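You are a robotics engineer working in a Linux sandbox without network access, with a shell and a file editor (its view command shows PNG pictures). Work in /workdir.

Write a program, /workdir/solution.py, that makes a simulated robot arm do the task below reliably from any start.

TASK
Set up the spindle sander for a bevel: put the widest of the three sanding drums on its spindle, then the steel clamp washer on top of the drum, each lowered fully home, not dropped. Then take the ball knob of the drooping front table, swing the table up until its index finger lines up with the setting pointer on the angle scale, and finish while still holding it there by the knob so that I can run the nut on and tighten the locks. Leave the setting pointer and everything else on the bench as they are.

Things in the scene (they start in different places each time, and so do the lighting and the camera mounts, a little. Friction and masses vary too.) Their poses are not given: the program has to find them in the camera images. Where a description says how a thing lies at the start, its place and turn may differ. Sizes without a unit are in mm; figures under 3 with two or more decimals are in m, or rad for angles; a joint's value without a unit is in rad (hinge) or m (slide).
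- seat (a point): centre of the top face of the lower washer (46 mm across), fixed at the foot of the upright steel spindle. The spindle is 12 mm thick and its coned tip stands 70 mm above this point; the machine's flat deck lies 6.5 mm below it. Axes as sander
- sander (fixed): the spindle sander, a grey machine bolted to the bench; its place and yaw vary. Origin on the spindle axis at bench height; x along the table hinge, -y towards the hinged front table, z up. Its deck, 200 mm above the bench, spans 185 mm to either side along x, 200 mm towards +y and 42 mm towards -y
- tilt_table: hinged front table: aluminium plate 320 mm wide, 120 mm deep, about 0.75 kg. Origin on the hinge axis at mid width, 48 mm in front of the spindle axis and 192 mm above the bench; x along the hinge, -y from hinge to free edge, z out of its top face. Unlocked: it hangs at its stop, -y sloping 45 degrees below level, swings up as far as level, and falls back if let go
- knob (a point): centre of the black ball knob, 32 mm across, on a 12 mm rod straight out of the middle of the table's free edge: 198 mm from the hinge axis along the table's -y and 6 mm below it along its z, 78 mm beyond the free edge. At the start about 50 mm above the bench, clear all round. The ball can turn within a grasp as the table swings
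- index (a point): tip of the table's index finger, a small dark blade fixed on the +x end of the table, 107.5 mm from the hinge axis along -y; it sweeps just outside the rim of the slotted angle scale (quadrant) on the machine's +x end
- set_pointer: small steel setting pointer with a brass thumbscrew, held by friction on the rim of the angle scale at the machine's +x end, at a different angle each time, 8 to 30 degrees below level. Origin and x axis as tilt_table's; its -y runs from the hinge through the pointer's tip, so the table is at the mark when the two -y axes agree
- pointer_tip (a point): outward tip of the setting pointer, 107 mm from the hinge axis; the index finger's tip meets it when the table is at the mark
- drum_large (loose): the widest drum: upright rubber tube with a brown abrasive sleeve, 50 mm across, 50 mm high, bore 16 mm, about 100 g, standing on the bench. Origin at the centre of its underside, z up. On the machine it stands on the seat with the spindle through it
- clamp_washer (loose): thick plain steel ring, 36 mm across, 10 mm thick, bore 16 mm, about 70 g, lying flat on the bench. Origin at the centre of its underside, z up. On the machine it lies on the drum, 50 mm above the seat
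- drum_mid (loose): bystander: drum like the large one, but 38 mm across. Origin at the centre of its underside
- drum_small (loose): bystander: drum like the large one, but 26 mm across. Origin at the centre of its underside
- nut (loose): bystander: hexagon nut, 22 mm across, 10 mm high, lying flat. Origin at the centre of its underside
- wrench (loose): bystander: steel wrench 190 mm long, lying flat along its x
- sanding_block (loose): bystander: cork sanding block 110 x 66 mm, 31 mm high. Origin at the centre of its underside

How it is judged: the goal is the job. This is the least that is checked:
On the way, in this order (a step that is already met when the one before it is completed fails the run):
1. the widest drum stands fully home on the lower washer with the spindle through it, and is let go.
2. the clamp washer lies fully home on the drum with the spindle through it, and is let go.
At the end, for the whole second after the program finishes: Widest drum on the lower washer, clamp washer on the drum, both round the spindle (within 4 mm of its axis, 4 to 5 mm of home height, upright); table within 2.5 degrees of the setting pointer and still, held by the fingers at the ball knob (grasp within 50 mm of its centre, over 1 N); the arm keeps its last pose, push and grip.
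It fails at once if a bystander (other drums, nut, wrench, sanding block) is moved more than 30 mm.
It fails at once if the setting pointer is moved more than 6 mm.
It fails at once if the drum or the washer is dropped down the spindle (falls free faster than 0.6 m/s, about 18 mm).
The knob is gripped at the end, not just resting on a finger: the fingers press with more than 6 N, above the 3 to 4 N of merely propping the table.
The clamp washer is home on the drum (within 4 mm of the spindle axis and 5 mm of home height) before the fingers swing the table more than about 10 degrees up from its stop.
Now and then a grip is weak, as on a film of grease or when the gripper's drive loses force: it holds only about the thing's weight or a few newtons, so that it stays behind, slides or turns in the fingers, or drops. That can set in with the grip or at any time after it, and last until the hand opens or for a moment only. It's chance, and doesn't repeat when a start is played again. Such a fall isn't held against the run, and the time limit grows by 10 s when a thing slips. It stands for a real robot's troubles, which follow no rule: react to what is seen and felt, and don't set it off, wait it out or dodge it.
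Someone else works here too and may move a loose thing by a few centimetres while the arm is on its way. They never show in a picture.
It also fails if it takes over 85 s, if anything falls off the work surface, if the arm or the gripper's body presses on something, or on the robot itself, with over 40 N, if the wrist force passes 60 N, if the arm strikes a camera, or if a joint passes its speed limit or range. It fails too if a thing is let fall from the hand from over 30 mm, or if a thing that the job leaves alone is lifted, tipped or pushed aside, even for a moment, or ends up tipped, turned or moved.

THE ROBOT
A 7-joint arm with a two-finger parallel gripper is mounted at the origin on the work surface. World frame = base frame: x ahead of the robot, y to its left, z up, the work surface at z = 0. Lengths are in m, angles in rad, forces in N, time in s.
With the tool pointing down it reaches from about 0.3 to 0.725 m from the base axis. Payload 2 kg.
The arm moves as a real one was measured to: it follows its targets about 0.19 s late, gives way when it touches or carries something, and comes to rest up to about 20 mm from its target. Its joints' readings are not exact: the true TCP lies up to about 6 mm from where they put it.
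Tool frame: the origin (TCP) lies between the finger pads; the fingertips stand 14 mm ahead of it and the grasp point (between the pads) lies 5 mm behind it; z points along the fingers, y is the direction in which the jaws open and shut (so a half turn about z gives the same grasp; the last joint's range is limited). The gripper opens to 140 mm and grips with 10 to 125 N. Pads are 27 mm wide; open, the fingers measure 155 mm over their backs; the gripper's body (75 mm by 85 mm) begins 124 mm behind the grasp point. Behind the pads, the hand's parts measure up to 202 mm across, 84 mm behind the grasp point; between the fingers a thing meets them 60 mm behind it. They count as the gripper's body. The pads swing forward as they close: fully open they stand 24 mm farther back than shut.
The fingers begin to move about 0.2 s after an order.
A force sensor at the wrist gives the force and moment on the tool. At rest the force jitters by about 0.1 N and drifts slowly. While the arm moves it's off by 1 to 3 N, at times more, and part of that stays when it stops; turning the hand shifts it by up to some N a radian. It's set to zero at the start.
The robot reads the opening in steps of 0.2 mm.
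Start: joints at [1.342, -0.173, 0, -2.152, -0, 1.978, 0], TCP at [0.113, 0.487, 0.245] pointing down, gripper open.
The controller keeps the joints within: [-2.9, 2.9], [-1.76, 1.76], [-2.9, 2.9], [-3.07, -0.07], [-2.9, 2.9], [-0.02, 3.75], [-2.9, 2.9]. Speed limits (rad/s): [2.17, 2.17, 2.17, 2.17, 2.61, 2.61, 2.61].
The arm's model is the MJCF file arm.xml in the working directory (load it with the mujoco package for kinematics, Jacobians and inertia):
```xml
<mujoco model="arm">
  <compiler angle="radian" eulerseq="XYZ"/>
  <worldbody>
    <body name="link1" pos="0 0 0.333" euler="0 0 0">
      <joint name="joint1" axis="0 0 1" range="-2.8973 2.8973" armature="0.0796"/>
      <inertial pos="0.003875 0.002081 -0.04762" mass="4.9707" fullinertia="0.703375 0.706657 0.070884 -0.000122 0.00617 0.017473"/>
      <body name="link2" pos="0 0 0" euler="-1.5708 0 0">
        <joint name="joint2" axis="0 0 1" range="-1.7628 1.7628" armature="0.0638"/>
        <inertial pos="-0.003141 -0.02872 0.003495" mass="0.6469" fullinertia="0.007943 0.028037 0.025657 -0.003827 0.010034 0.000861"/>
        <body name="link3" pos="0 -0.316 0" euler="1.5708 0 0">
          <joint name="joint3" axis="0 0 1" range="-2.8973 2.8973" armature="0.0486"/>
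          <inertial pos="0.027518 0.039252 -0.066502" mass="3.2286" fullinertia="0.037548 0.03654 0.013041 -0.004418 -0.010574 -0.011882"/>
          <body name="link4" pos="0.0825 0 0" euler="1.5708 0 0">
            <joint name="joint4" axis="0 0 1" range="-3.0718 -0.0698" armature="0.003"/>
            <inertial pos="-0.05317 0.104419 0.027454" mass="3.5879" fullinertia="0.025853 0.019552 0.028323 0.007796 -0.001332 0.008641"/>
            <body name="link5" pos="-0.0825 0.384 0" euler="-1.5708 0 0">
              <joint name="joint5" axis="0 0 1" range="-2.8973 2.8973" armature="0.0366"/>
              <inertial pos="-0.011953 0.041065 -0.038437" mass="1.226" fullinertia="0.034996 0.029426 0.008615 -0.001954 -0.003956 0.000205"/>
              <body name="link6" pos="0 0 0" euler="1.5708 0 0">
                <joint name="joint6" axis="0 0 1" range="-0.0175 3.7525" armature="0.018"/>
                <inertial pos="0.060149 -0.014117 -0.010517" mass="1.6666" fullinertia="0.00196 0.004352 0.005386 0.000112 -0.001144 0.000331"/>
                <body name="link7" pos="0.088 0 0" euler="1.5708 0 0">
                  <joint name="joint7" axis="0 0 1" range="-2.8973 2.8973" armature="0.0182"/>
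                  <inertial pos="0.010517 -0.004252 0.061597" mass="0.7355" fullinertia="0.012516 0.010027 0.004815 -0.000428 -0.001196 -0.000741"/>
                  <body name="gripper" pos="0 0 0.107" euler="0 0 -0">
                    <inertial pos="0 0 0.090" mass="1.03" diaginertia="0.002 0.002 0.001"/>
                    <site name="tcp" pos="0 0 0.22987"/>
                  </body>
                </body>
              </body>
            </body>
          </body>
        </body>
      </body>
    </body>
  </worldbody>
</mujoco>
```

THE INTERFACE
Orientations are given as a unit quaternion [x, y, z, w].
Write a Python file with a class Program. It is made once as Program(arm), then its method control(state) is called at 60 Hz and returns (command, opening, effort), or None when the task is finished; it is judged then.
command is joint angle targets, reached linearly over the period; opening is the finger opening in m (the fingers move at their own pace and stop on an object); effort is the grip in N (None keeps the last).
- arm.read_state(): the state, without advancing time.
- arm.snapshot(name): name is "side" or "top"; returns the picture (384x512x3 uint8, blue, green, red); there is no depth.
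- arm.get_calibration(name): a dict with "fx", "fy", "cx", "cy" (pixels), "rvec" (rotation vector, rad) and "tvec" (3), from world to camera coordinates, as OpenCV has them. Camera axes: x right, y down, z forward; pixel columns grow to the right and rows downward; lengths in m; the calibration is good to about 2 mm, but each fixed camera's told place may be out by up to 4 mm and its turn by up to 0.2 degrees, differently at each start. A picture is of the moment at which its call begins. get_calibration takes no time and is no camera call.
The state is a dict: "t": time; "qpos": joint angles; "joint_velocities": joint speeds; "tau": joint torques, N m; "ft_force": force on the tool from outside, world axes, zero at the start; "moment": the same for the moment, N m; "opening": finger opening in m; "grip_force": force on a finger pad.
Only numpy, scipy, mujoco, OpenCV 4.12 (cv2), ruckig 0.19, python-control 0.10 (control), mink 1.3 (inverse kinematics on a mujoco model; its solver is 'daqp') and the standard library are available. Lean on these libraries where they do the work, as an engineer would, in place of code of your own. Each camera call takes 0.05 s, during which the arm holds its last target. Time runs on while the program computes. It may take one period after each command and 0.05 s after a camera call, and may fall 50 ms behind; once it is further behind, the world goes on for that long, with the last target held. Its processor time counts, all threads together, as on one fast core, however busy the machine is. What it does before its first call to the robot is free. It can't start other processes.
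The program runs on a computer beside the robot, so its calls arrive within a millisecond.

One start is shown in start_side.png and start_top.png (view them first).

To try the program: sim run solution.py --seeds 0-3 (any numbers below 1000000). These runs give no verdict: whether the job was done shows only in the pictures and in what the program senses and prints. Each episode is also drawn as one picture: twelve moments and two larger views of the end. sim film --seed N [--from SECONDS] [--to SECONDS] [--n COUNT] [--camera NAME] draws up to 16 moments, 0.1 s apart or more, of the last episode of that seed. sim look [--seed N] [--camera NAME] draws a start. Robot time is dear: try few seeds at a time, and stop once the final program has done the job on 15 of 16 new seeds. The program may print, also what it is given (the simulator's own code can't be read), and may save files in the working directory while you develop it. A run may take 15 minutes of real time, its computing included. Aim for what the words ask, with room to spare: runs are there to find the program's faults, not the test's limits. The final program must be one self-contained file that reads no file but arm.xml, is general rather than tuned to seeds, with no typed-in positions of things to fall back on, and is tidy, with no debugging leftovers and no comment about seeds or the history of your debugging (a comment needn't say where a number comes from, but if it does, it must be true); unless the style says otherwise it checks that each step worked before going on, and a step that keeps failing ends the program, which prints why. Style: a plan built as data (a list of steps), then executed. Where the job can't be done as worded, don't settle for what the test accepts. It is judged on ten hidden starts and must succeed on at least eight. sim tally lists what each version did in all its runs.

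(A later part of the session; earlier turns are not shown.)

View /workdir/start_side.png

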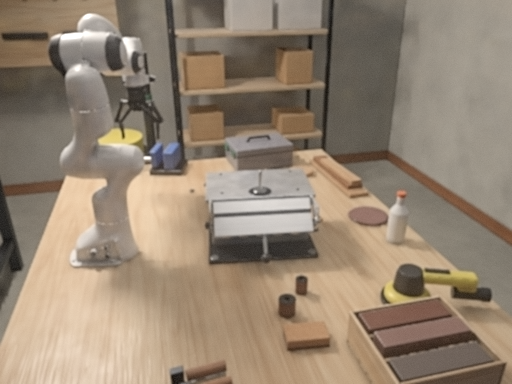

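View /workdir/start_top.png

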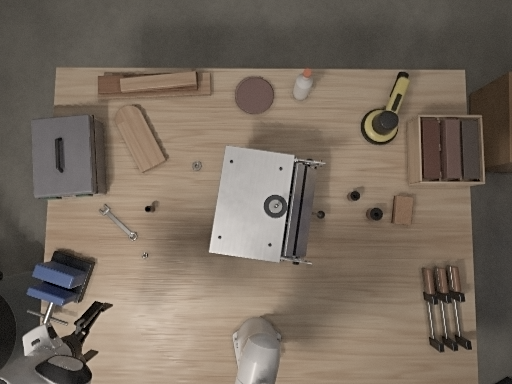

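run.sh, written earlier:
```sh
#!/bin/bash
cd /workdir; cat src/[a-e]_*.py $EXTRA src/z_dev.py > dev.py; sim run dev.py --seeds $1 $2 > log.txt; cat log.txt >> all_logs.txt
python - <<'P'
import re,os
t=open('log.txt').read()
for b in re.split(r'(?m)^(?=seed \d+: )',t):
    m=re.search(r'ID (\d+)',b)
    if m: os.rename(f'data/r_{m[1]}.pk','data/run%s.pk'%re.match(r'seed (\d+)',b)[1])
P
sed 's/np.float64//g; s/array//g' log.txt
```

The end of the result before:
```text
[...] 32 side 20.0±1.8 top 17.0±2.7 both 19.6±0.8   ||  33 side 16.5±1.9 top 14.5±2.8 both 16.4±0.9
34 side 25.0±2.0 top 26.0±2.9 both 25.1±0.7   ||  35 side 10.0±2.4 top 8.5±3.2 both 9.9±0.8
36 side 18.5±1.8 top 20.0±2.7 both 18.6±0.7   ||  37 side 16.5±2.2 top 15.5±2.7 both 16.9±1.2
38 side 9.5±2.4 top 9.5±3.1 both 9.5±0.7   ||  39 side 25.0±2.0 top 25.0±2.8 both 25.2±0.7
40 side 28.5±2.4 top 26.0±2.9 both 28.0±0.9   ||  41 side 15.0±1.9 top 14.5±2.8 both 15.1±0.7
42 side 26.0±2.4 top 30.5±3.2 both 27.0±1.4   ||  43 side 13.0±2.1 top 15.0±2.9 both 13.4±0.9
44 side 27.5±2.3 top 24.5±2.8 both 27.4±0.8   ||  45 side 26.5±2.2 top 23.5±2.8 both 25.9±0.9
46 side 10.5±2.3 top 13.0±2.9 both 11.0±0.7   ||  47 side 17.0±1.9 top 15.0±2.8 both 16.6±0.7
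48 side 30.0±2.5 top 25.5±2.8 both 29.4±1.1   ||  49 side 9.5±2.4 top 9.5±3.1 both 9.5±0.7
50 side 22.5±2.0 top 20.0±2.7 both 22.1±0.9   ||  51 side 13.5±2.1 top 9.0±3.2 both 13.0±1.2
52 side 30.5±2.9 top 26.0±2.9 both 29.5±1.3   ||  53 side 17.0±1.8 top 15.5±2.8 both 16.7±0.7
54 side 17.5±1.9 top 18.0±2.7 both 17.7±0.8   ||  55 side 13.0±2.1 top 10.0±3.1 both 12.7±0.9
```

```bash
cd /workdir; cat > e6.py <<'E'
from lib import *
for k in (4,7):
    d=pickle.load(open(f'data/g{k}.pkl','rb'));im=np.mean(d['top'][:4],0).astype('f4');cam=Camera(d['top_cal']);s=find_sander(cam,im);v=TopView(cam,im,s,[]);print(v.drums)
    for r,f in sorted((v.best_fit(st,v.rate_washer) for st in v.candidates(v.grey, .01, (0.008, 0.018), (0.022, 0.032), 14)),key=lambda a:-a[0])[:3]: print(k,r,f,v.has_handle(f),[(q,v.best_fit(f,lambda c:v.rate_drum(c,q))[0]) for q in DRUM_RADII])
E
python e6.py
```

```text
{0.019: array([ 0.441, -0.442,  0.   ]), 0.013: array([0.438, 0.495, 0.   ]), 0.025: array([ 0.426, -0.296,  0.   ])}
4 1.005060076713562 [ 0.425 -0.304  0.   ] False [(0.025, np.float64(0.8610956072807312)), (0.019, np.float64(0.45199689269065857)), (0.013, np.float64(0.4216810166835785))]
4 0.8620837926864624 [ 0.437 -0.46   0.   ] False [(0.025, np.float64(0.16932329535484314)), (0.019, np.float64(0.1582837700843811)), (0.013, np.float64(0.29074475169181824))]
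4 0.7420592904090881 [0.473 0.639 0.   ] True [(0.025, np.float64(0.1949274241924286)), (0.019, np.float64(0.1628815233707428)), (0.013, np.float64(0.28373488783836365))]
{0.019: array([ 0.513, -0.355,  0.   ]), 0.025: array([0.395, 0.327, 0.   ]), 0.013: array([ 0.432, -0.388,  0.   ])}
7 0.8721114993095398 [0.394 0.335 0.   ] False [(0.025, np.float64(0.8688307404518127)), (0.019, np.float64(0.42603030800819397)), (0.013, np.float64(0.3465196490287781))]
7 0.7382507602373759 [0.524 0.281 0.   ] True [(0.025, np.float64(0.20851378639539084)), (0.019, np.float64(0.19707670062780383)), (0.013, np.float64(0.22360405325889587))]
7 0.4743230938911438 [0.552 0.552 0.   ] True [(0.025, np.float64(0.21536849439144135)), (0.019, np.float64(0.17239665985107422)), (0.013, np.float64(0.17856059968471527))]
```

```bash
cd /workdir; python - <<'E'
s=open('src/b_vision.py').read()
s=s.replace('''then turn and fit the deck's outline.

    The deck's known size also serves to correct the camera's focal length.
    """''','''then turn and fit the deck's outline."""''')
s=s.replace('''        fit = least_squares(misfit, [*pose, 1.0], args=(edge,), loss="soft_l1", f_scale=0.5).x
        pose, camera.focal = fit[:3], camera.focal * fit[3]
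''','''        pose = least_squares(misfit, pose, args=(edge,), loss="soft_l1", f_scale=0.5).x
''').replace('''    def misfit(unknowns, edge):
        rescaled = camera.position + (edge - camera.position) / unknowns[3]
        return ((Sander(*unknowns[:3]).local(rescaled) - outline) * normals).sum(1) * 1000
''','''    def misfit(pose, edge):
        return ((Sander(*pose).local(edge) - outline) * normals).sum(1) * 1000
''').replace("def __init__(self, calibration):","def __init__(self, calibration, zoom=1.0):").replace('self.focal = np.array([','self.focal = zoom * np.array([')
s=s.replace("self.camera.sample(self.grey, rays) * self.camera.sample(self.clear, rays)","self.camera.sample(self.grey * cv2.erode(self.clear, None, iterations=2), rays)")
open('src/b_vision.py','w').write(s)
s=open('src/a_head.py').read().replace("IMAGE_SHAPE = (384, 512)\n","IMAGE_SHAPE = (384, 512)\nTOP_ZOOM = 0.988        # the top camera shows the deck this much smaller than its calibration says\n");open('src/a_head.py','w').write(s)
s=open('src/e_job.py').read().replace('''        self.top, self.side = (Camera(arm.get_calibration(name)) for name in ("top", "side"))
''','''        self.top, self.side = Camera(arm.get_calibration("top"), TOP_ZOOM), Camera(arm.get_calibration("side"))
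''');open('src/e_job.py','w').write(s)
E
sed -i "s/Camera(d\['top_cal'\])/Camera(d['top_cal'],.988)/" e1.py e3.py e4.py e5.py; sed -i "s/Camera(L\['cal'\]\['top'\])/Camera(L['cal']['top'],.988)/" show.py q4.py
export OMP_NUM_THREADS=1 OPENBLAS_NUM_THREADS=1; python e1.py | grep miss; cat > e6.py <<'E'
from lib import *
S=pickle.load(open('data/S.pk','rb'));R=[[],[]]
for k in S:
    d=pickle.load(open(f'data/g{k}.pkl','rb'));im=np.mean(d['top'][:2],0).astype('f4');cam=Camera(d['top_cal'],.988);v=TopView(cam,im,Sander(*S[k]),[]);w=v.find(WASHER)
    if w is None or k==4: continue
    ray=lambda f,a,b:cam.position+(f+a*UP-cam.position)*(cam.position[2]-b)/(cam.position[2]-a)-b*UP
    for i,(fd,fw) in enumerate(((v.drums[.019],ray(v.drums[.019],.05,.01)),(ray(w,.01,.05),w))):
        g=lambda r:np.median(cam.sample(v.light,fw+.01*UP+r*compass(24)))
        R[i].append((k,v.best_fit(fd,lambda c:v.rate_drum(c,.019))[0],v.best_fit(fw,v.rate_washer)[0],g(.013)-g(.03),g(.002)-g(.03)))
a,b=map(np.array,R);print(a[np.argsort(-a[:,3])[:8]]);print(a[np.argsort(a[:,1])[:4]]);print(b[np.argsort(-b[:,1])[:8]])
E
python e6.py; python gp.py >/dev/null; python gp2.py 25
```

```text
4 washer missing
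[[54.     0.593 -0.462 -0.578 -0.783]
 [15.     0.692 -0.134 -0.582 -0.644]
 [10.     0.697 -0.506 -0.647 -0.88 ]
 [19.     0.567 -0.161 -0.65  -0.738]
 [25.     0.677 -0.549 -0.66  -0.872]
 [30.     0.707 -0.277 -0.683 -0.829]
 [34.     0.708 -0.524 -0.733 -0.855]
 [35.     0.733 -0.309 -0.752 -0.798]]
[[19.     0.567 -0.161 -0.65  -0.738]
 [54.     0.593 -0.462 -0.578 -0.783]
 [17.     0.641 -0.321 -0.816 -0.986]
 [13.     0.645 -0.028 -0.807 -0.897]]
[[45.     0.354  0.643 -0.277 -0.73 ]
 [44.     0.323  0.833 -0.172 -0.48 ]
 [ 5.     0.316  0.722 -0.209 -0.335]
 [21.     0.314  0.888 -0.129 -0.349]
 [10.     0.31   0.71  -0.175 -0.269]
 [18.     0.307  1.025 -0.129 -0.447]
 [22.     0.295  0.912 -0.105 -0.22 ]
 [38.     0.294  0.962 -0.087 -0.357]]
-119818.42180417597
r 0.09899/0.09913; x 0.1849/0.1876; sx 1.22/0.7807; sr 1.159/0.5206; psf 1.935/1.936; xp 0.173/0.1734; rp 0.1021/0.1018; zp 0.2032/0.1939; xb 0.1783/0.1832; rb 0.1006/0.09855; ky 0.07992/0.08215; kx 0.1798/0.1865; kth 42.21/37.86; n 0.001054/0.004995; w 0.01772/0.04366; wa 25.72/144.7; wc 13.21/2.835; b 0.0523/0.03084; bl 2.793/4.698; a 0.2373/0.426; al 2.648/2.225; k 0.6057/0.9191; m -0.1558/-0.2623; s 0.1256/0.5414; g 0.08495/0.4708; bd 0.1121/0.2448; rough 0.03792/0.2626; n1 0.0008557/0.002303; w1 0.007947/0.01445; b1 0.02158/0.01698; a1 0.1022/0.1834; k1 0.2317/0.2563; m1 0.0564/0.1329; s1 0.0422/0.1395; g1 0.03162/0.1428; bd1 0.04218/0.07109; rough1 0.01418/0.07681; nc 0.4869/1.31; nc1 1.318/1.036; ksx 1.813/0.7193; ksr 2.357/0.4774; kl 2.021/1.416; rl 1.024/0.6274; mb -0.08169/0.004195; mb1 0.02976/0.007147; bg 0.09224/0.03284; bg1 0.02643/0.02212; bx 1.482/0.4633; br 1.13/0.9837; cv 0.03666/0.7331; cv1 0.01372/0.2184; gx 0.05456/0.2952; gx1 0.02259/0.08337; sig 0.6622/2.236; 
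 0 side 30.0±2.6 top 31.5±3.9 both 30.3±1.0   ||   1 side 12.5±2.2 top 13.0±3.0 both 12.8±0.9
 2 side 24.0±2.1 top 21.5±2.8 both 23.6±1.0   ||   3 side 20.5±1.8 top 16.0±2.8 both 20.1±1.0
 4 side 14.5±2.1 top 17.0±2.8 both 14.9±0.9   ||   5 side 16.5±1.9 top 15.0±2.9 both 16.4±0.8
 6 side 22.0±1.9 top 20.0±2.8 both 21.9±0.8   ||   7 side 28.5±2.4 top 33.5±4.4 both 28.8±1.2
 8 side 18.0±1.8 top 13.5±2.9 both 17.3±1.1   ||   9 side 30.5±2.5 top 26.5±3.0 both 29.9±0.9
10 side 12.5±2.2 top 11.5±3.1 both 12.4±0.8   ||  11 side 31.0±3.5 top 25.0±2.9 both 27.6±2.2
12 side 15.0±2.1 top 12.0±3.2 both 14.2±1.0   ||  13 side 29.5±2.5 top 24.0±3.4 both 29.0±1.4
14 side 20.5±1.9 top 22.5±2.8 both 20.9±0.8   ||  15 side 20.5±2.0 top 19.0±2.8 both 20.7±0.9
16 side 25.0±2.0 top 26.5±3.0 both 25.2±0.7   ||  17 side 26.5±2.2 top 25.5±2.9 both 26.1±0.8
18 side 12.0±2.3 top 13.0±3.0 both 12.1±1.0   ||  19 side 33.5±3.3 top 25.5±2.9 both 29.2±1.7
20 side 9.0±2.5 top 9.0±3.3 both 9.1±0.7   ||  21 side 30.5±2.6 top 28.5±3.1 both 30.3±0.7
22 side 29.5±2.5 top 29.5±3.6 both 29.4±1.0   ||  23 side 29.5±3.0 top 28.0±3.1 both 29.4±1.0
24 side 20.5±1.8 top 20.5±2.8 both 20.5±0.7   ||  25 side 19.5±3.1 top 19.5±2.8 both 19.6±1.1
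26 side 19.5±1.8 top 20.0±2.8 both 19.8±0.7   ||  27 side 28.0±2.3 top 22.5±3.0 both 27.1±1.4
28 side 20.0±1.8 top 18.0±2.8 both 19.6±0.7   ||  29 side 9.5±2.4 top 7.0±3.4 both 9.3±0.7
30 side 26.5±2.1 top 26.5±3.0 both 26.6±0.7   ||  31 side 7.0±2.8 top 6.5±3.4 both 7.1±0.8
32 side 20.0±1.8 top 16.5±2.8 both 19.4±0.9   ||  33 side 16.5±1.9 top 13.0±3.0 both 16.2±1.0
34 side 25.0±2.0 top 26.5±3.0 both 25.1±0.7   ||  35 side 10.0±2.4 top 5.0±3.6 both 9.3±1.3
36 side 18.5±1.8 top 19.0±2.8 both 18.5±0.7   ||  37 side 16.5±2.2 top 16.0±2.8 both 17.1±1.2
38 side 9.5±2.4 top 9.0±3.3 both 9.5±0.7   ||  39 side 25.0±2.1 top 25.0±2.9 both 25.2±0.8
40 side 28.5±2.4 top 28.5±3.2 both 28.4±0.8   ||  41 side 15.5±1.9 top 13.5±2.9 both 15.2±0.7
42 side 25.5±2.4 top 30.0±3.3 both 26.8±1.3   ||  43 side 13.0±2.1 top 14.0±3.0 both 13.2±0.8
44 side 27.5±2.2 top 25.5±2.9 both 27.4±0.7   ||  45 side 26.5±2.2 top 23.5±2.9 both 26.1±0.9
46 side 11.0±2.3 top 12.0±3.0 both 10.9±0.7   ||  47 side 17.0±1.9 top 13.5±2.9 both 16.5±0.9
48 side 30.0±2.5 top 25.5±2.9 both 29.4±1.1   ||  49 side 9.5±2.4 top 8.0±3.3 both 9.4±0.7
50 side 22.5±2.0 top 21.5±2.8 both 22.4±0.9   ||  51 side 14.0±2.0 top 9.5±3.4 both 13.3±1.1
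52 side 31.0±3.0 top 26.5±3.0 both 29.9±1.3   ||  53 side 17.0±1.8 top 16.0±2.8 both 16.8±0.7
54 side 17.5±1.9 top 15.5±2.8 both 17.4±0.8   ||  55 side 13.0±2.1 top 10.5±3.1 both 12.8±0.9
```

```bash
cd /workdir; cat > genp.py <<'E'
import pickle,re
P=pickle.load(open('data/hyp2.pk','rb'))
for p in P: p['r']+=.0005;p['rb']+=.0005
g=lambda *v:'('+', '.join('%.2g'%x if abs(x)<10 else '%d'%round(x) for x in v)+')'
def look(n,p):
    ch=lambda u:"Shades(noise=%s, grain=%.2g, shadow=%.2g, scale=%s, lock=%.2g,\n                   means=%s, spreads=%s)"%(g(p['n'+u],p['n'+u]*p['nc'+u]**.5),p['w'+u],p['b'+u],g(p['a'+u],p['rough'+u]),p['k'+u],g(p['m'+u],p['mb'+u]),g(*[p[k+u] for k in('s','g','cv','gx','bd','bg')]))
    return f'''{n} = PointerLook(
    screw=({p['x']:.4f}, {p['r']:.4f}, {p['sx']:.2f}, {p['sr']:.2f}), body=({p['xb']:.4f}, {p['rb']:.4f}, {p['bx']:.2f}, {p['br']:.2f}),
    lock=({p['kx']:.4f}, {p['ky']:.4f}, {p['ksx']:.2f}, {p['ksr']:.2f}), lock_angle={p['kth']:.1f}, scale=({p['xp']:.4f}, {p['rp']:.4f}, {p['zp']:.4f}), blur={p['psf']:.2f},
    grain_lengths={g(p['wa'],p['wc'])}, lengths=({p['bl']:.2f}, {p['al']:.2f}, {p['rl']:.2f}, {p['kl']:.2f}), error={p['sig']:.2f},
    shades=[{ch('')},
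            {ch('1')}])
'''
s=open('src/c_pointer.py').read();a=s.index('FROM_SIDE = ');b=s.index('\n\ndef scale_arc')
s=s[:a]+look('FROM_SIDE',P[0])+look('FROM_TOP',P[1])+s[b:]
s=s.replace("are\n# a maximum-likelihood fit to pictures","were\n# fitted to pictures")
open('src/c_pointer.py','w').write(s)
E
python genp.py; sed -i 's/if rating > 0.3}/if rating > 0.39}/' src/b_vision.py; python e1.py | grep miss; python e5.py
cat > f.sh <<'E'
grep -v -E "^ +[0-9.]+ (survey|locate|pick up|feel for|lower the|take the|swing the|touch|surface)|drawn|ID |printed:"
E
./run.sh 3,14,23,4 | sh f.sh
```

```text
4 washer missing
0:29.3(1.00) 1:12.5(0.98) 2:23.4(0.98) 3:19.8(0.98) 4:14.8(0.97) 5:16.2(0.99) 6:21.8(0.99) 7:28.3(0.99) 8:17.2(0.99) 9:29.4(0.99) 10:12.1(0.99) 11:28.2(0.82) 12:13.8(0.97) 13:28.7(0.98) 14:20.7(0.99) 15:20.5(0.98) 16:25.0(0.99) 17:25.9(0.99) 18:12.0(0.97) 19:28.8(0.99) 20:9.0(1.00) 21:29.5(1.00) 22:29.0(1.00) 23:28.8(1.00) 24:20.3(1.00) 25:19.3(0.93) 26:19.6(1.00) 27:27.2(0.98) 28:19.6(1.00) 29:9.3(1.00) 30:26.4(1.00) 31:8.3(1.00) 32:19.3(0.99) 33:16.2(0.99) 34:24.9(1.00) 35:9.6(1.00) 36:18.3(1.00) 37:16.5(0.93) 38:9.4(1.00) 39:24.9(0.99) 40:28.0(1.00) 41:15.1(1.00) 42:26.8(0.93) 43:13.1(0.99) 44:27.4(1.00) 45:26.1(0.99) 46:10.7(1.00) 47:16.4(0.99) 48:29.2(0.99) 49:9.3(1.00) 50:22.3(0.98) 51:13.0(0.95) 52:29.1(0.99) 53:16.6(1.00) 54:17.3(0.99) 55:12.6(0.99) 0.08433413505554199
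[(45, np.float64(45.0)), (30, np.float64(30.7)), (24, np.float64(24.4)), (18, np.float64(18.5)), (12, np.float64(12.7)), (8, np.float64(8.9)), (18, np.float64(18.3))]
seed 3: ran (41.38 s, 0.61 s of it while the program computed)
  peaks (forces smoothed over 0.04 s; joint_speed as a share of its limit): {'wrist_N': 10.41, 'joint_speed': 0.72}; upsets: ['drum_large was moved 25 mm at 4.0 s']
    0.1 grasp ((-0.29643300399812345), ([ 0.412, -0.288,  0.   ,  1.411,  0.209]), 0.086, ([0.135, 0.012, 0.018]))
    4.8 moved [-12.5  21.    0. ]
    4.8 grasp ((-0.35610981351165344), ([ 0.399, -0.267,  0.   ,  1.746,  0.209]), 0.076, ([0.174, 0.012, 0.013]))
    8.6 gripped 0.046893000000000004 44.60900913923979 0.027931333108996315 [ 0.399 -0.267  0.   ] [ 0.399 -0.267  0.     1.746  0.209]
    14.8 centre [  1.092  -3.829 285.431]
    18.6 seat [ 1.173 -3.627  0.151] [-1.94  -0.036  7.108]
    19.5 grasp ((-0.05248032922045543), ([0.483, 0.479, 0.   , 1.547, 0.   ]), 0.072, ([0.036, 0.321, 0.018]))
    22.2 share drum -0.057372034 0.7916031
    22.2 moved [0.  0.5 0. ]
    22.2 grasp ((-0.05270108940956384), ([0.483, 0.48 , 0.   , 1.548, 0.   ]), 0.072, ([0.035, 0.322, 0.018]))
    25.8 gripped 0.032802 44.4866501881188 0.0017407405208351278 [0.483 0.48  0.   ] [0.484 0.478 0.    1.548 0.   ]
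    30.1 centre [  1.092  -0.062 264.392]
    32.4 seat [ 2.765 -0.318 -1.074] [-1.242  0.208  6.989]
    The pointer is 19.6 degrees below level (confidence 0.87).
    34.9 second 19.067152511367524 19.407979391918087
    34.9 share washer 1.1463648 0.7916031
    36.9 knob 0.028413 61.58754989504814 [-3.692  1.235  4.635] [-1.861 -0.186  0.589]
    39.7 swing [19.552 19.821 19.348] [-1.703  0.167 -4.981] 60.39050370454788
    Drum and washer are home; holding the table at the mark.
seed 14: ran (42.37 s, 0.82 s of it while the program computed)
  peaks (forces smoothed over 0.04 s; joint_speed as a share of its limit): {'wrist_N': 9.97, 'joint_speed': 0.71}
    0.1 grasp ((-0.055269430031966625), ([ 0.453, -0.479,  0.   , -1.2  ,  0.   ]), 0.086, ([0.044, 0.33 , 0.018]))
    5.3 moved [-0.5  0.   0. ]
    5.3 grasp ((-0.0552388549338115), ([ 0.452, -0.479,  0.   , -1.2  ,  0.   ]), 0.086, ([0.044, 0.33 , 0.018]))
    9.2 gripped 0.047586 44.6292694089675 0.025686368146571256 [ 0.452 -0.479  0.   ] [ 0.452 -0.479  0.    -1.2    0.   ]
    17.6 centre [  5.006 -14.766 283.186]
    21.4 seat [  5.262 -14.54    1.206] [-2.543  0.016  6.189]
    22.2 grasp ((-0.05713445826694003), ([0.452, 0.475, 0.   , 1.786, 0.   ]), 0.072, ([0.03 , 0.137, 0.018]))
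    24.3 share drum -0.10787849 0.83231306
    24.3 moved [ 0. -0.  0.]
    24.3 grasp ((-0.05883825134006267), ([0.452, 0.475, 0.   , 1.786, 0.   ]), 0.072, ([0.029, 0.137, 0.018]))
    27.9 gripped 0.031878000000000004 45.193775361203734 0.0018534744636404567 [0.452 0.475 0.   ] [0.455 0.468 0.    1.786 0.   ]
    31.6 centre [  5.006  -8.584 265.56 ]
    33.9 seat [ 4.973 -8.581 -0.625] [-1.943 -0.111  6.074]
    The pointer is 20.4 degrees below level (confidence 1.00).
    36.4 second 20.389037474990626 20.397109813009305
    36.4 share washer 1.2323403 0.83231306
    38.4 knob 0.028413 61.002864092588425 [-2.147  0.167  3.876] [-0.833 -0.348  0.641]
    40.6 swing [20.384 20.63  21.972] [ 0.156 -0.05  -5.232] 59.97412696480751
    Drum and washer are home; holding the table at the mark.
seed 23: ran (54.27 s, 1.07 s of it while the program computed)
  peaks (forces smoothed over 0.04 s; joint_speed as a share of its limit): {'wrist_N': 9.58, 'joint_speed': 0.7}; upsets: ['drum_large was moved 27 mm at 4.5 s']
    0.1 grasp ((-0.04999652193883089), ([ 0.604, -0.381,  0.   ,  0.202,  0.   ]), 0.086, ([0.109, 0.134, 0.018]))
    5.1 moved [21.5 17.5  0. ]
    5.1 grasp ((-0.049997073866272564), ([ 0.625, -0.364,  0.   ,  0.239,  0.   ]), 0.086, ([0.086, 0.117, 0.018]))
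    9.1 gripped 0.046662 44.594684310479806 0.02581647672495161 [ 0.625 -0.364  0.   ] [ 0.625 -0.364  0.     0.239  0.   ]
    13.5 s: could not feel for the spindle with the drum: the grip has gone weak.
    18.3 share drum 1.0058252 0.7591524
    18.3 grasp ((-0.04999650787810329), ([0.518, 0.132, 0.2  , 1.016, 0.   ]), 0.086, ([1.021e+36, 9.970e-01, 1.800e-02]))
    20.1 share drum 1.0522243 0.7591524
    20.1 moved [0. 0. 0.]
    20.1 grasp ((-0.04999650787810329), ([0.518, 0.132, 0.2  , 1.016, 0.   ]), 0.086, ([1.021e+36, 9.970e-01, 1.800e-02]))
    24.1 gripped 0.047124 44.63885811404907 0.025457483050027957 [0.518 0.132 0.2  ] [0.518 0.132 0.2   1.016 0.   ]
    29.7 centre [  3.368  -2.841 282.957]
    33.4 seat [ 3.577 -2.604  2.16 ] [-2.802  0.142  6.866]
    34.3 grasp ((-0.11668070079009528), ([ 0.44 ,  0.267,  0.   ,  1.521, -0.105]), 0.072, ([0.088, 0.026, 0.018]))
    36.2 share drum -0.22379021 0.7591524
    36.2 moved [-0.5  0.   0. ]
    36.2 grasp ((-0.11683934466824485), ([ 0.439,  0.267,  0.   ,  1.522, -0.105]), 0.072, ([0.089, 0.026, 0.018]))
    39.8 gripped 0.032109 44.33223421663115 0.0031238359612527303 [0.439 0.267 0.   ] [ 0.441  0.265  0.     1.522 -0.105]
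    43.7 centre [  3.368  -4.923 267.784]
    45.9 seat [ 3.041 -4.783 -1.557] [-2.172  0.725  6.156]
    The pointer is 28.1 degrees below level (confidence 1.00).
    48.5 second 28.000178042844336 28.246403077689973
    48.5 share washer 1.1069032 0.7591524
    50.5 knob 0.028413 59.88027021288872 [-1.615  0.358  3.261] [-0.265 -0.066  0.666]
    52.6 swing [28.143 28.43  28.852] [ 0.588 -0.091 -4.01 ] 59.17005881667137
    Drum and washer are home; holding the table at the mark.
seed 4: ran (42.53 s, 1.67 s of it while the program computed)
  peaks (forces smoothed over 0.04 s; joint_speed as a share of its limit): {'wrist_N': 39.01, 'joint_speed': 0.79}
    0.1 grasp ((-0.04999667674707868), ([ 0.426, -0.296,  0.   ,  0.158,  0.   ]), 0.086, ([0.094, 0.172, 0.018]))
    4.6 moved [0. 0. 0.]
    4.6 grasp ((-0.04999925189180625), ([ 0.426, -0.296,  0.   ,  0.158,  0.   ]), 0.086, ([0.077, 0.172, 0.018]))
    8.4 gripped 0.046893000000000004 44.598309053108096 0.02569908588183962 [ 0.426 -0.296  0.   ] [ 0.426 -0.296  0.     0.158  0.   ]
    16.0 centre [  7.872  -9.131 283.199]
    19.8 seat [ 8.011 -8.724  1.333] [-2.015 -0.016  6.626]
    20.7 grasp ((-0.057052573462786846), ([ 0.437, -0.461,  0.   , -1.094,  0.   ]), 0.072, ([0.035, 0.336, 0.018]))
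    23.5 share drum -0.17650394 0.7455635
    23.5 grasp ((-0.04999650787810329), ([0.725, 0.27 , 0.2  , 1.122, 0.   ]), 0.072, ([1.021e+36, 9.970e-01, 1.800e-02]))
    27.7 s: could not pick up the washer: the hand bumped into something.
    28.5 grasp ((-0.04999650787810329), ([0.725, 0.27 , 0.2  , 1.122, 0.   ]), 0.072, ([1.021e+36, 9.970e-01, 1.800e-02]))
    28.8 s: could not locate the washer: the hand bumped into something.
    29.2 grasp ((-0.04999650787810329), ([0.725, 0.27 , 0.2  , 1.122, 0.   ]), 0.072, ([1.021e+36, 9.970e-01, 1.800e-02]))
    30.3 share drum -0.39650637 0.7455635
    30.3 moved [-1.   0.5  0. ]
    30.3 grasp ((-0.04999650787810329), ([0.724, 0.27 , 0.2  , 1.123, 0.   ]), 0.072, ([1.021e+36, 9.970e-01, 1.800e-02]))
    32.1 s: could not pick up the washer: the hand bumped into something.
    33.0 grasp ((-0.04999650787810329), ([0.724, 0.27 , 0.2  , 1.123, 0.   ]), 0.072, ([1.021e+36, 9.970e-01, 1.800e-02]))
    33.3 s: could not locate the washer: the hand bumped into something.
    33.7 grasp ((-0.04999650787810329), ([0.724, 0.27 , 0.2  , 1.123, 0.   ]), 0.072, ([1.021e+36, 9.970e-01, 1.800e-02]))
    34.8 share drum -0.3679785 0.7455635
    34.8 moved [ 0.  -1.5  0. ]
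    34.8 grasp ((-0.04999650787810329), ([0.724, 0.269, 0.2  , 1.121, 0.   ]), 0.072, ([1.021e+36, 9.970e-01, 1.800e-02]))
    36.7 s: could not pick up the washer: the hand bumped into something.
    37.5 grasp ((-0.04999650787810329), ([0.724, 0.269, 0.2  , 1.121, 0.   ]), 0.072, ([1.021e+36, 9.970e-01, 1.800e-02]))
    37.9 s: could not locate the washer: the hand bumped into something.
    38.3 grasp ((-0.04999650787810329), ([0.724, 0.269, 0.2  , 1.121, 0.   ]), 0.072, ([1.021e+36, 9.970e-01, 1.800e-02]))
    39.4 share drum -0.38551638 0.7455635
    39.4 moved [0.5 0.5 0. ]
    39.4 grasp ((-0.04999650787810329), ([0.725, 0.269, 0.2  , 1.122, 0.   ]), 0.072, ([1.021e+36, 9.970e-01, 1.800e-02]))
    41.1 s: could not pick up the washer: the hand bumped into something.
    Giving up: that step keeps failing.
4 run
```

```bash
cd /workdir; python pl.py 23 12.5 17; cat > e6.py <<'E'
from lib import *
d=pickle.load(open(f'data/g4.pkl','rb'));im=np.mean(d['top'][:4],0).astype('f4');cam=Camera(d['top_cal'],.988);s=find_sander(cam,im);v=TopView(cam,im,s,[]);print(v.drums)
for st in v.candidates(-v.light, DRUM.height, (0, 0.017), (0.03, 0.04), 8): print(st,[v.best_fit(st,lambda c:v.rate_drum(c,r))[0].round(2) for r in DRUM_RADII])
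A=[]
for k in(14,3,23):
    L=run(k);cam=Camera(L['cal']['side']);s=Sander(*L['job']['sander']);u,w=cam.project(s.world([0,-.1,.18])).astype(int)
    A.append(np.hstack([cv2.resize(p[2].astype('f4')[w-25:w+30,u-60:u+65],None,fx=6,fy=6,interpolation=cv2.INTER_CUBIC).clip(0,255).astype('u1') for p in L['pics'] if p[1]=='side'][-2:]))
cv2.imwrite('pics/a.png',np.vstack(A))
E
python e6.py
```

View /workdir/pics/b.png

View /workdir/pics/a.png

```text
{0.019: array([ 0.44 , -0.443,  0.   ]), 0.013: array([0.437, 0.496, 0.   ]), 0.025: array([ 0.426, -0.297,  0.   ])}
[0.594 0.372 0.   ] [np.float64(0.38), np.float64(0.72), np.float64(0.72)]
[ 0.426 -0.291  0.   ] [np.float64(0.86), np.float64(0.45), np.float64(0.42)]
[0.438 0.492 0.   ] [np.float64(0.15), np.float64(0.32), np.float64(0.88)]
[0.264 0.657 0.   ] [np.float64(0.12), np.float64(-0.05), np.float64(0.07)]
[ 0.15  -0.645  0.   ] [np.float64(0.03), np.float64(0.16), np.float64(0.26)]
[ 0.441 -0.444  0.   ] [np.float64(0.21), np.float64(0.43), np.float64(0.29)]
[ 0.576 -0.048  0.   ] [np.float64(0.24), np.float64(0.18), np.float64(0.19)]
[0.381 0.516 0.   ] [np.float64(0.12), np.float64(0.36), np.float64(0.23)]
```

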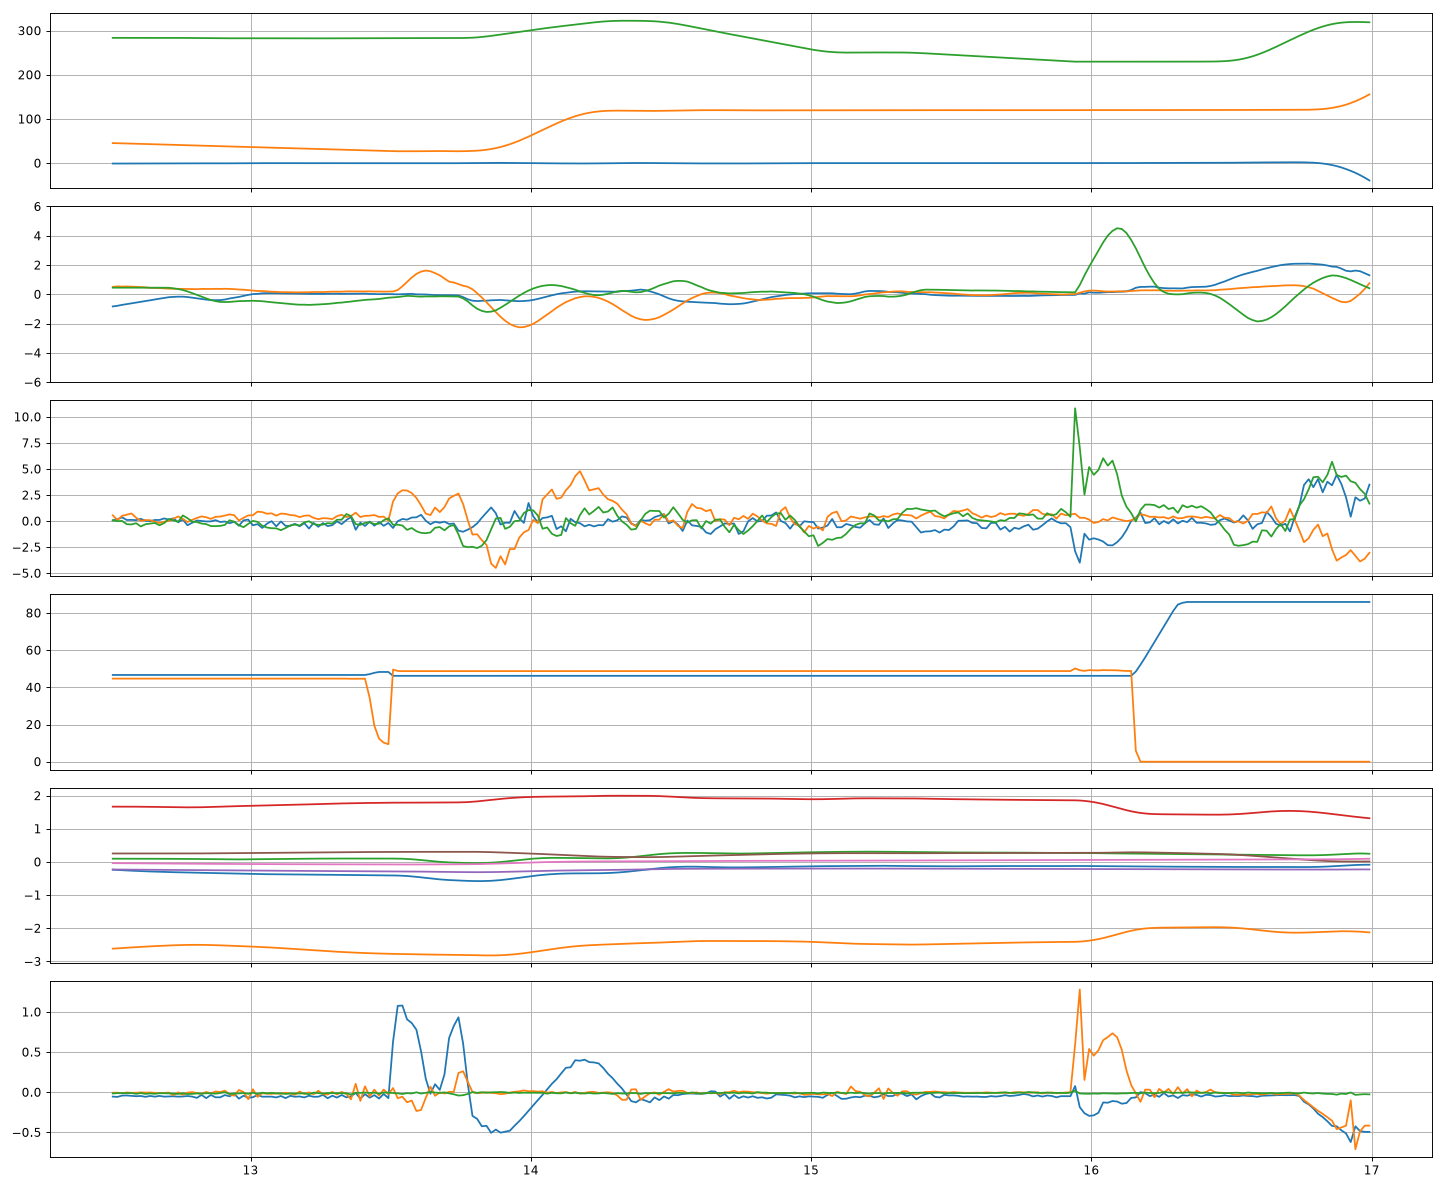

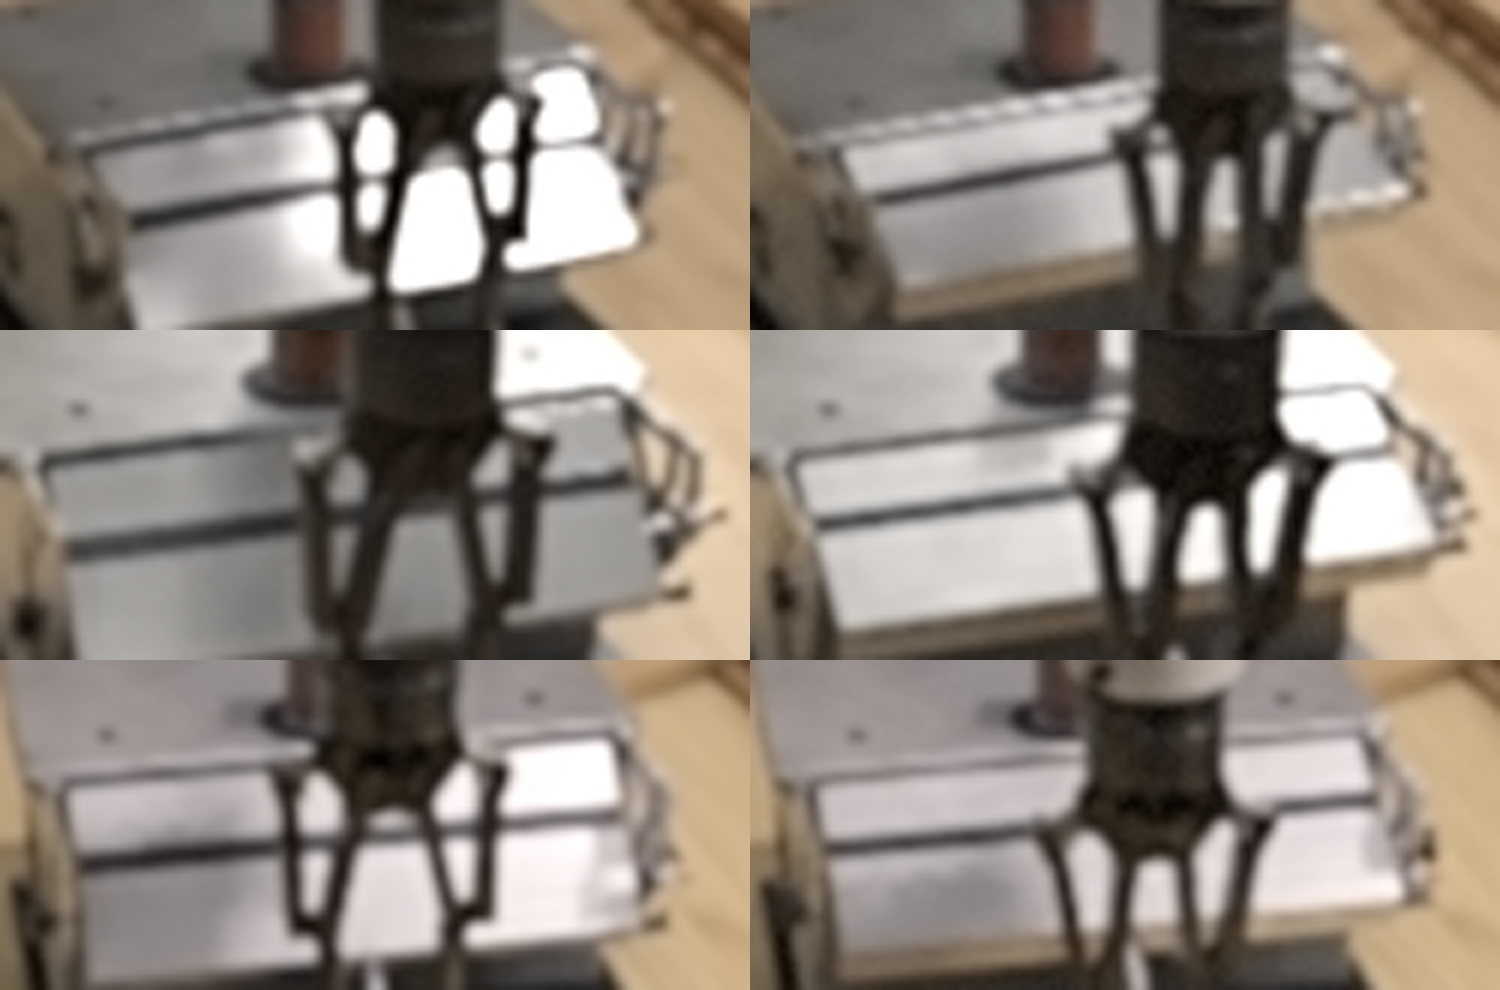

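```bash
cd /workdir; cat > e7.py <<'E'
from lib import *
def edge(cam,im,s,ang):
    xs=np.linspace(-.145,-.07,24);ys=-.12+spread(.024,.0005)
    P=s.on_table(grid(xs,ys,[TABLE_FACE]),ang).reshape(len(xs),-1,3);pr=cam.sample(im,P,cv2.INTER_CUBIC).mean(0)
    face=pr[-8:].mean(0);w=pr[:,2]-pr[:,0]*face[2]/face[0];g=-gaussian_filter1d(w,2,order=1);y=ys[20+g[20:-20].argmax()]
    return y
for k in sys.argv[1:]:
    L=run(k);s=Sander(*L['job']['sander']);cam=Camera(L['cal']['side']);ims=[p[2].astype('f4') for p in L['pics'] if p[1]=='side'];align_side(cam,ims[0],s)
    an=[30,24,18,12,8,18] if k=='5' else [m[1][1][1] for m in L['msgs'] if m[1][0]=='swing'][-1:]
    if not an: continue
    xs=np.linspace(-.145,-.07,24);row=lambda y,a:cam.project(s.on_table([xs.mean(),y,TABLE_FACE],a))[1]
    for im,a in zip(ims[-len(an):],an):
        a=np.radians(a);sh=row(np.median(slot_places(cam,ims[0],s,xs,STOP_ANGLE)),STOP_ANGLE)-row(SLOT_Y,STOP_ANGLE);A=np.linspace(-.1,.9,50)
        e=np.interp(row(edge(cam,im,s,a),a)-sh,[row(-.12,x) for x in A],A)
        print(k,np.degrees([a,table_angle(cam,im,ims[0],s,a)-a,e-a]).round(2))
E
python e7.py 5 3 7 14 23
```

```text
5 [30.    0.66  1.26]
5 [24.    0.38  1.84]
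5 [18.    0.55  1.92]
5 [12.    0.66  2.06]
5 [8.   0.9  2.07]
5 [18.    0.26  1.68]
3 [19.82 -0.56  1.78]
7 [28.77  0.26  1.39]
14 [20.63  1.42  1.38]
23 [28.43  0.68  0.88]
```

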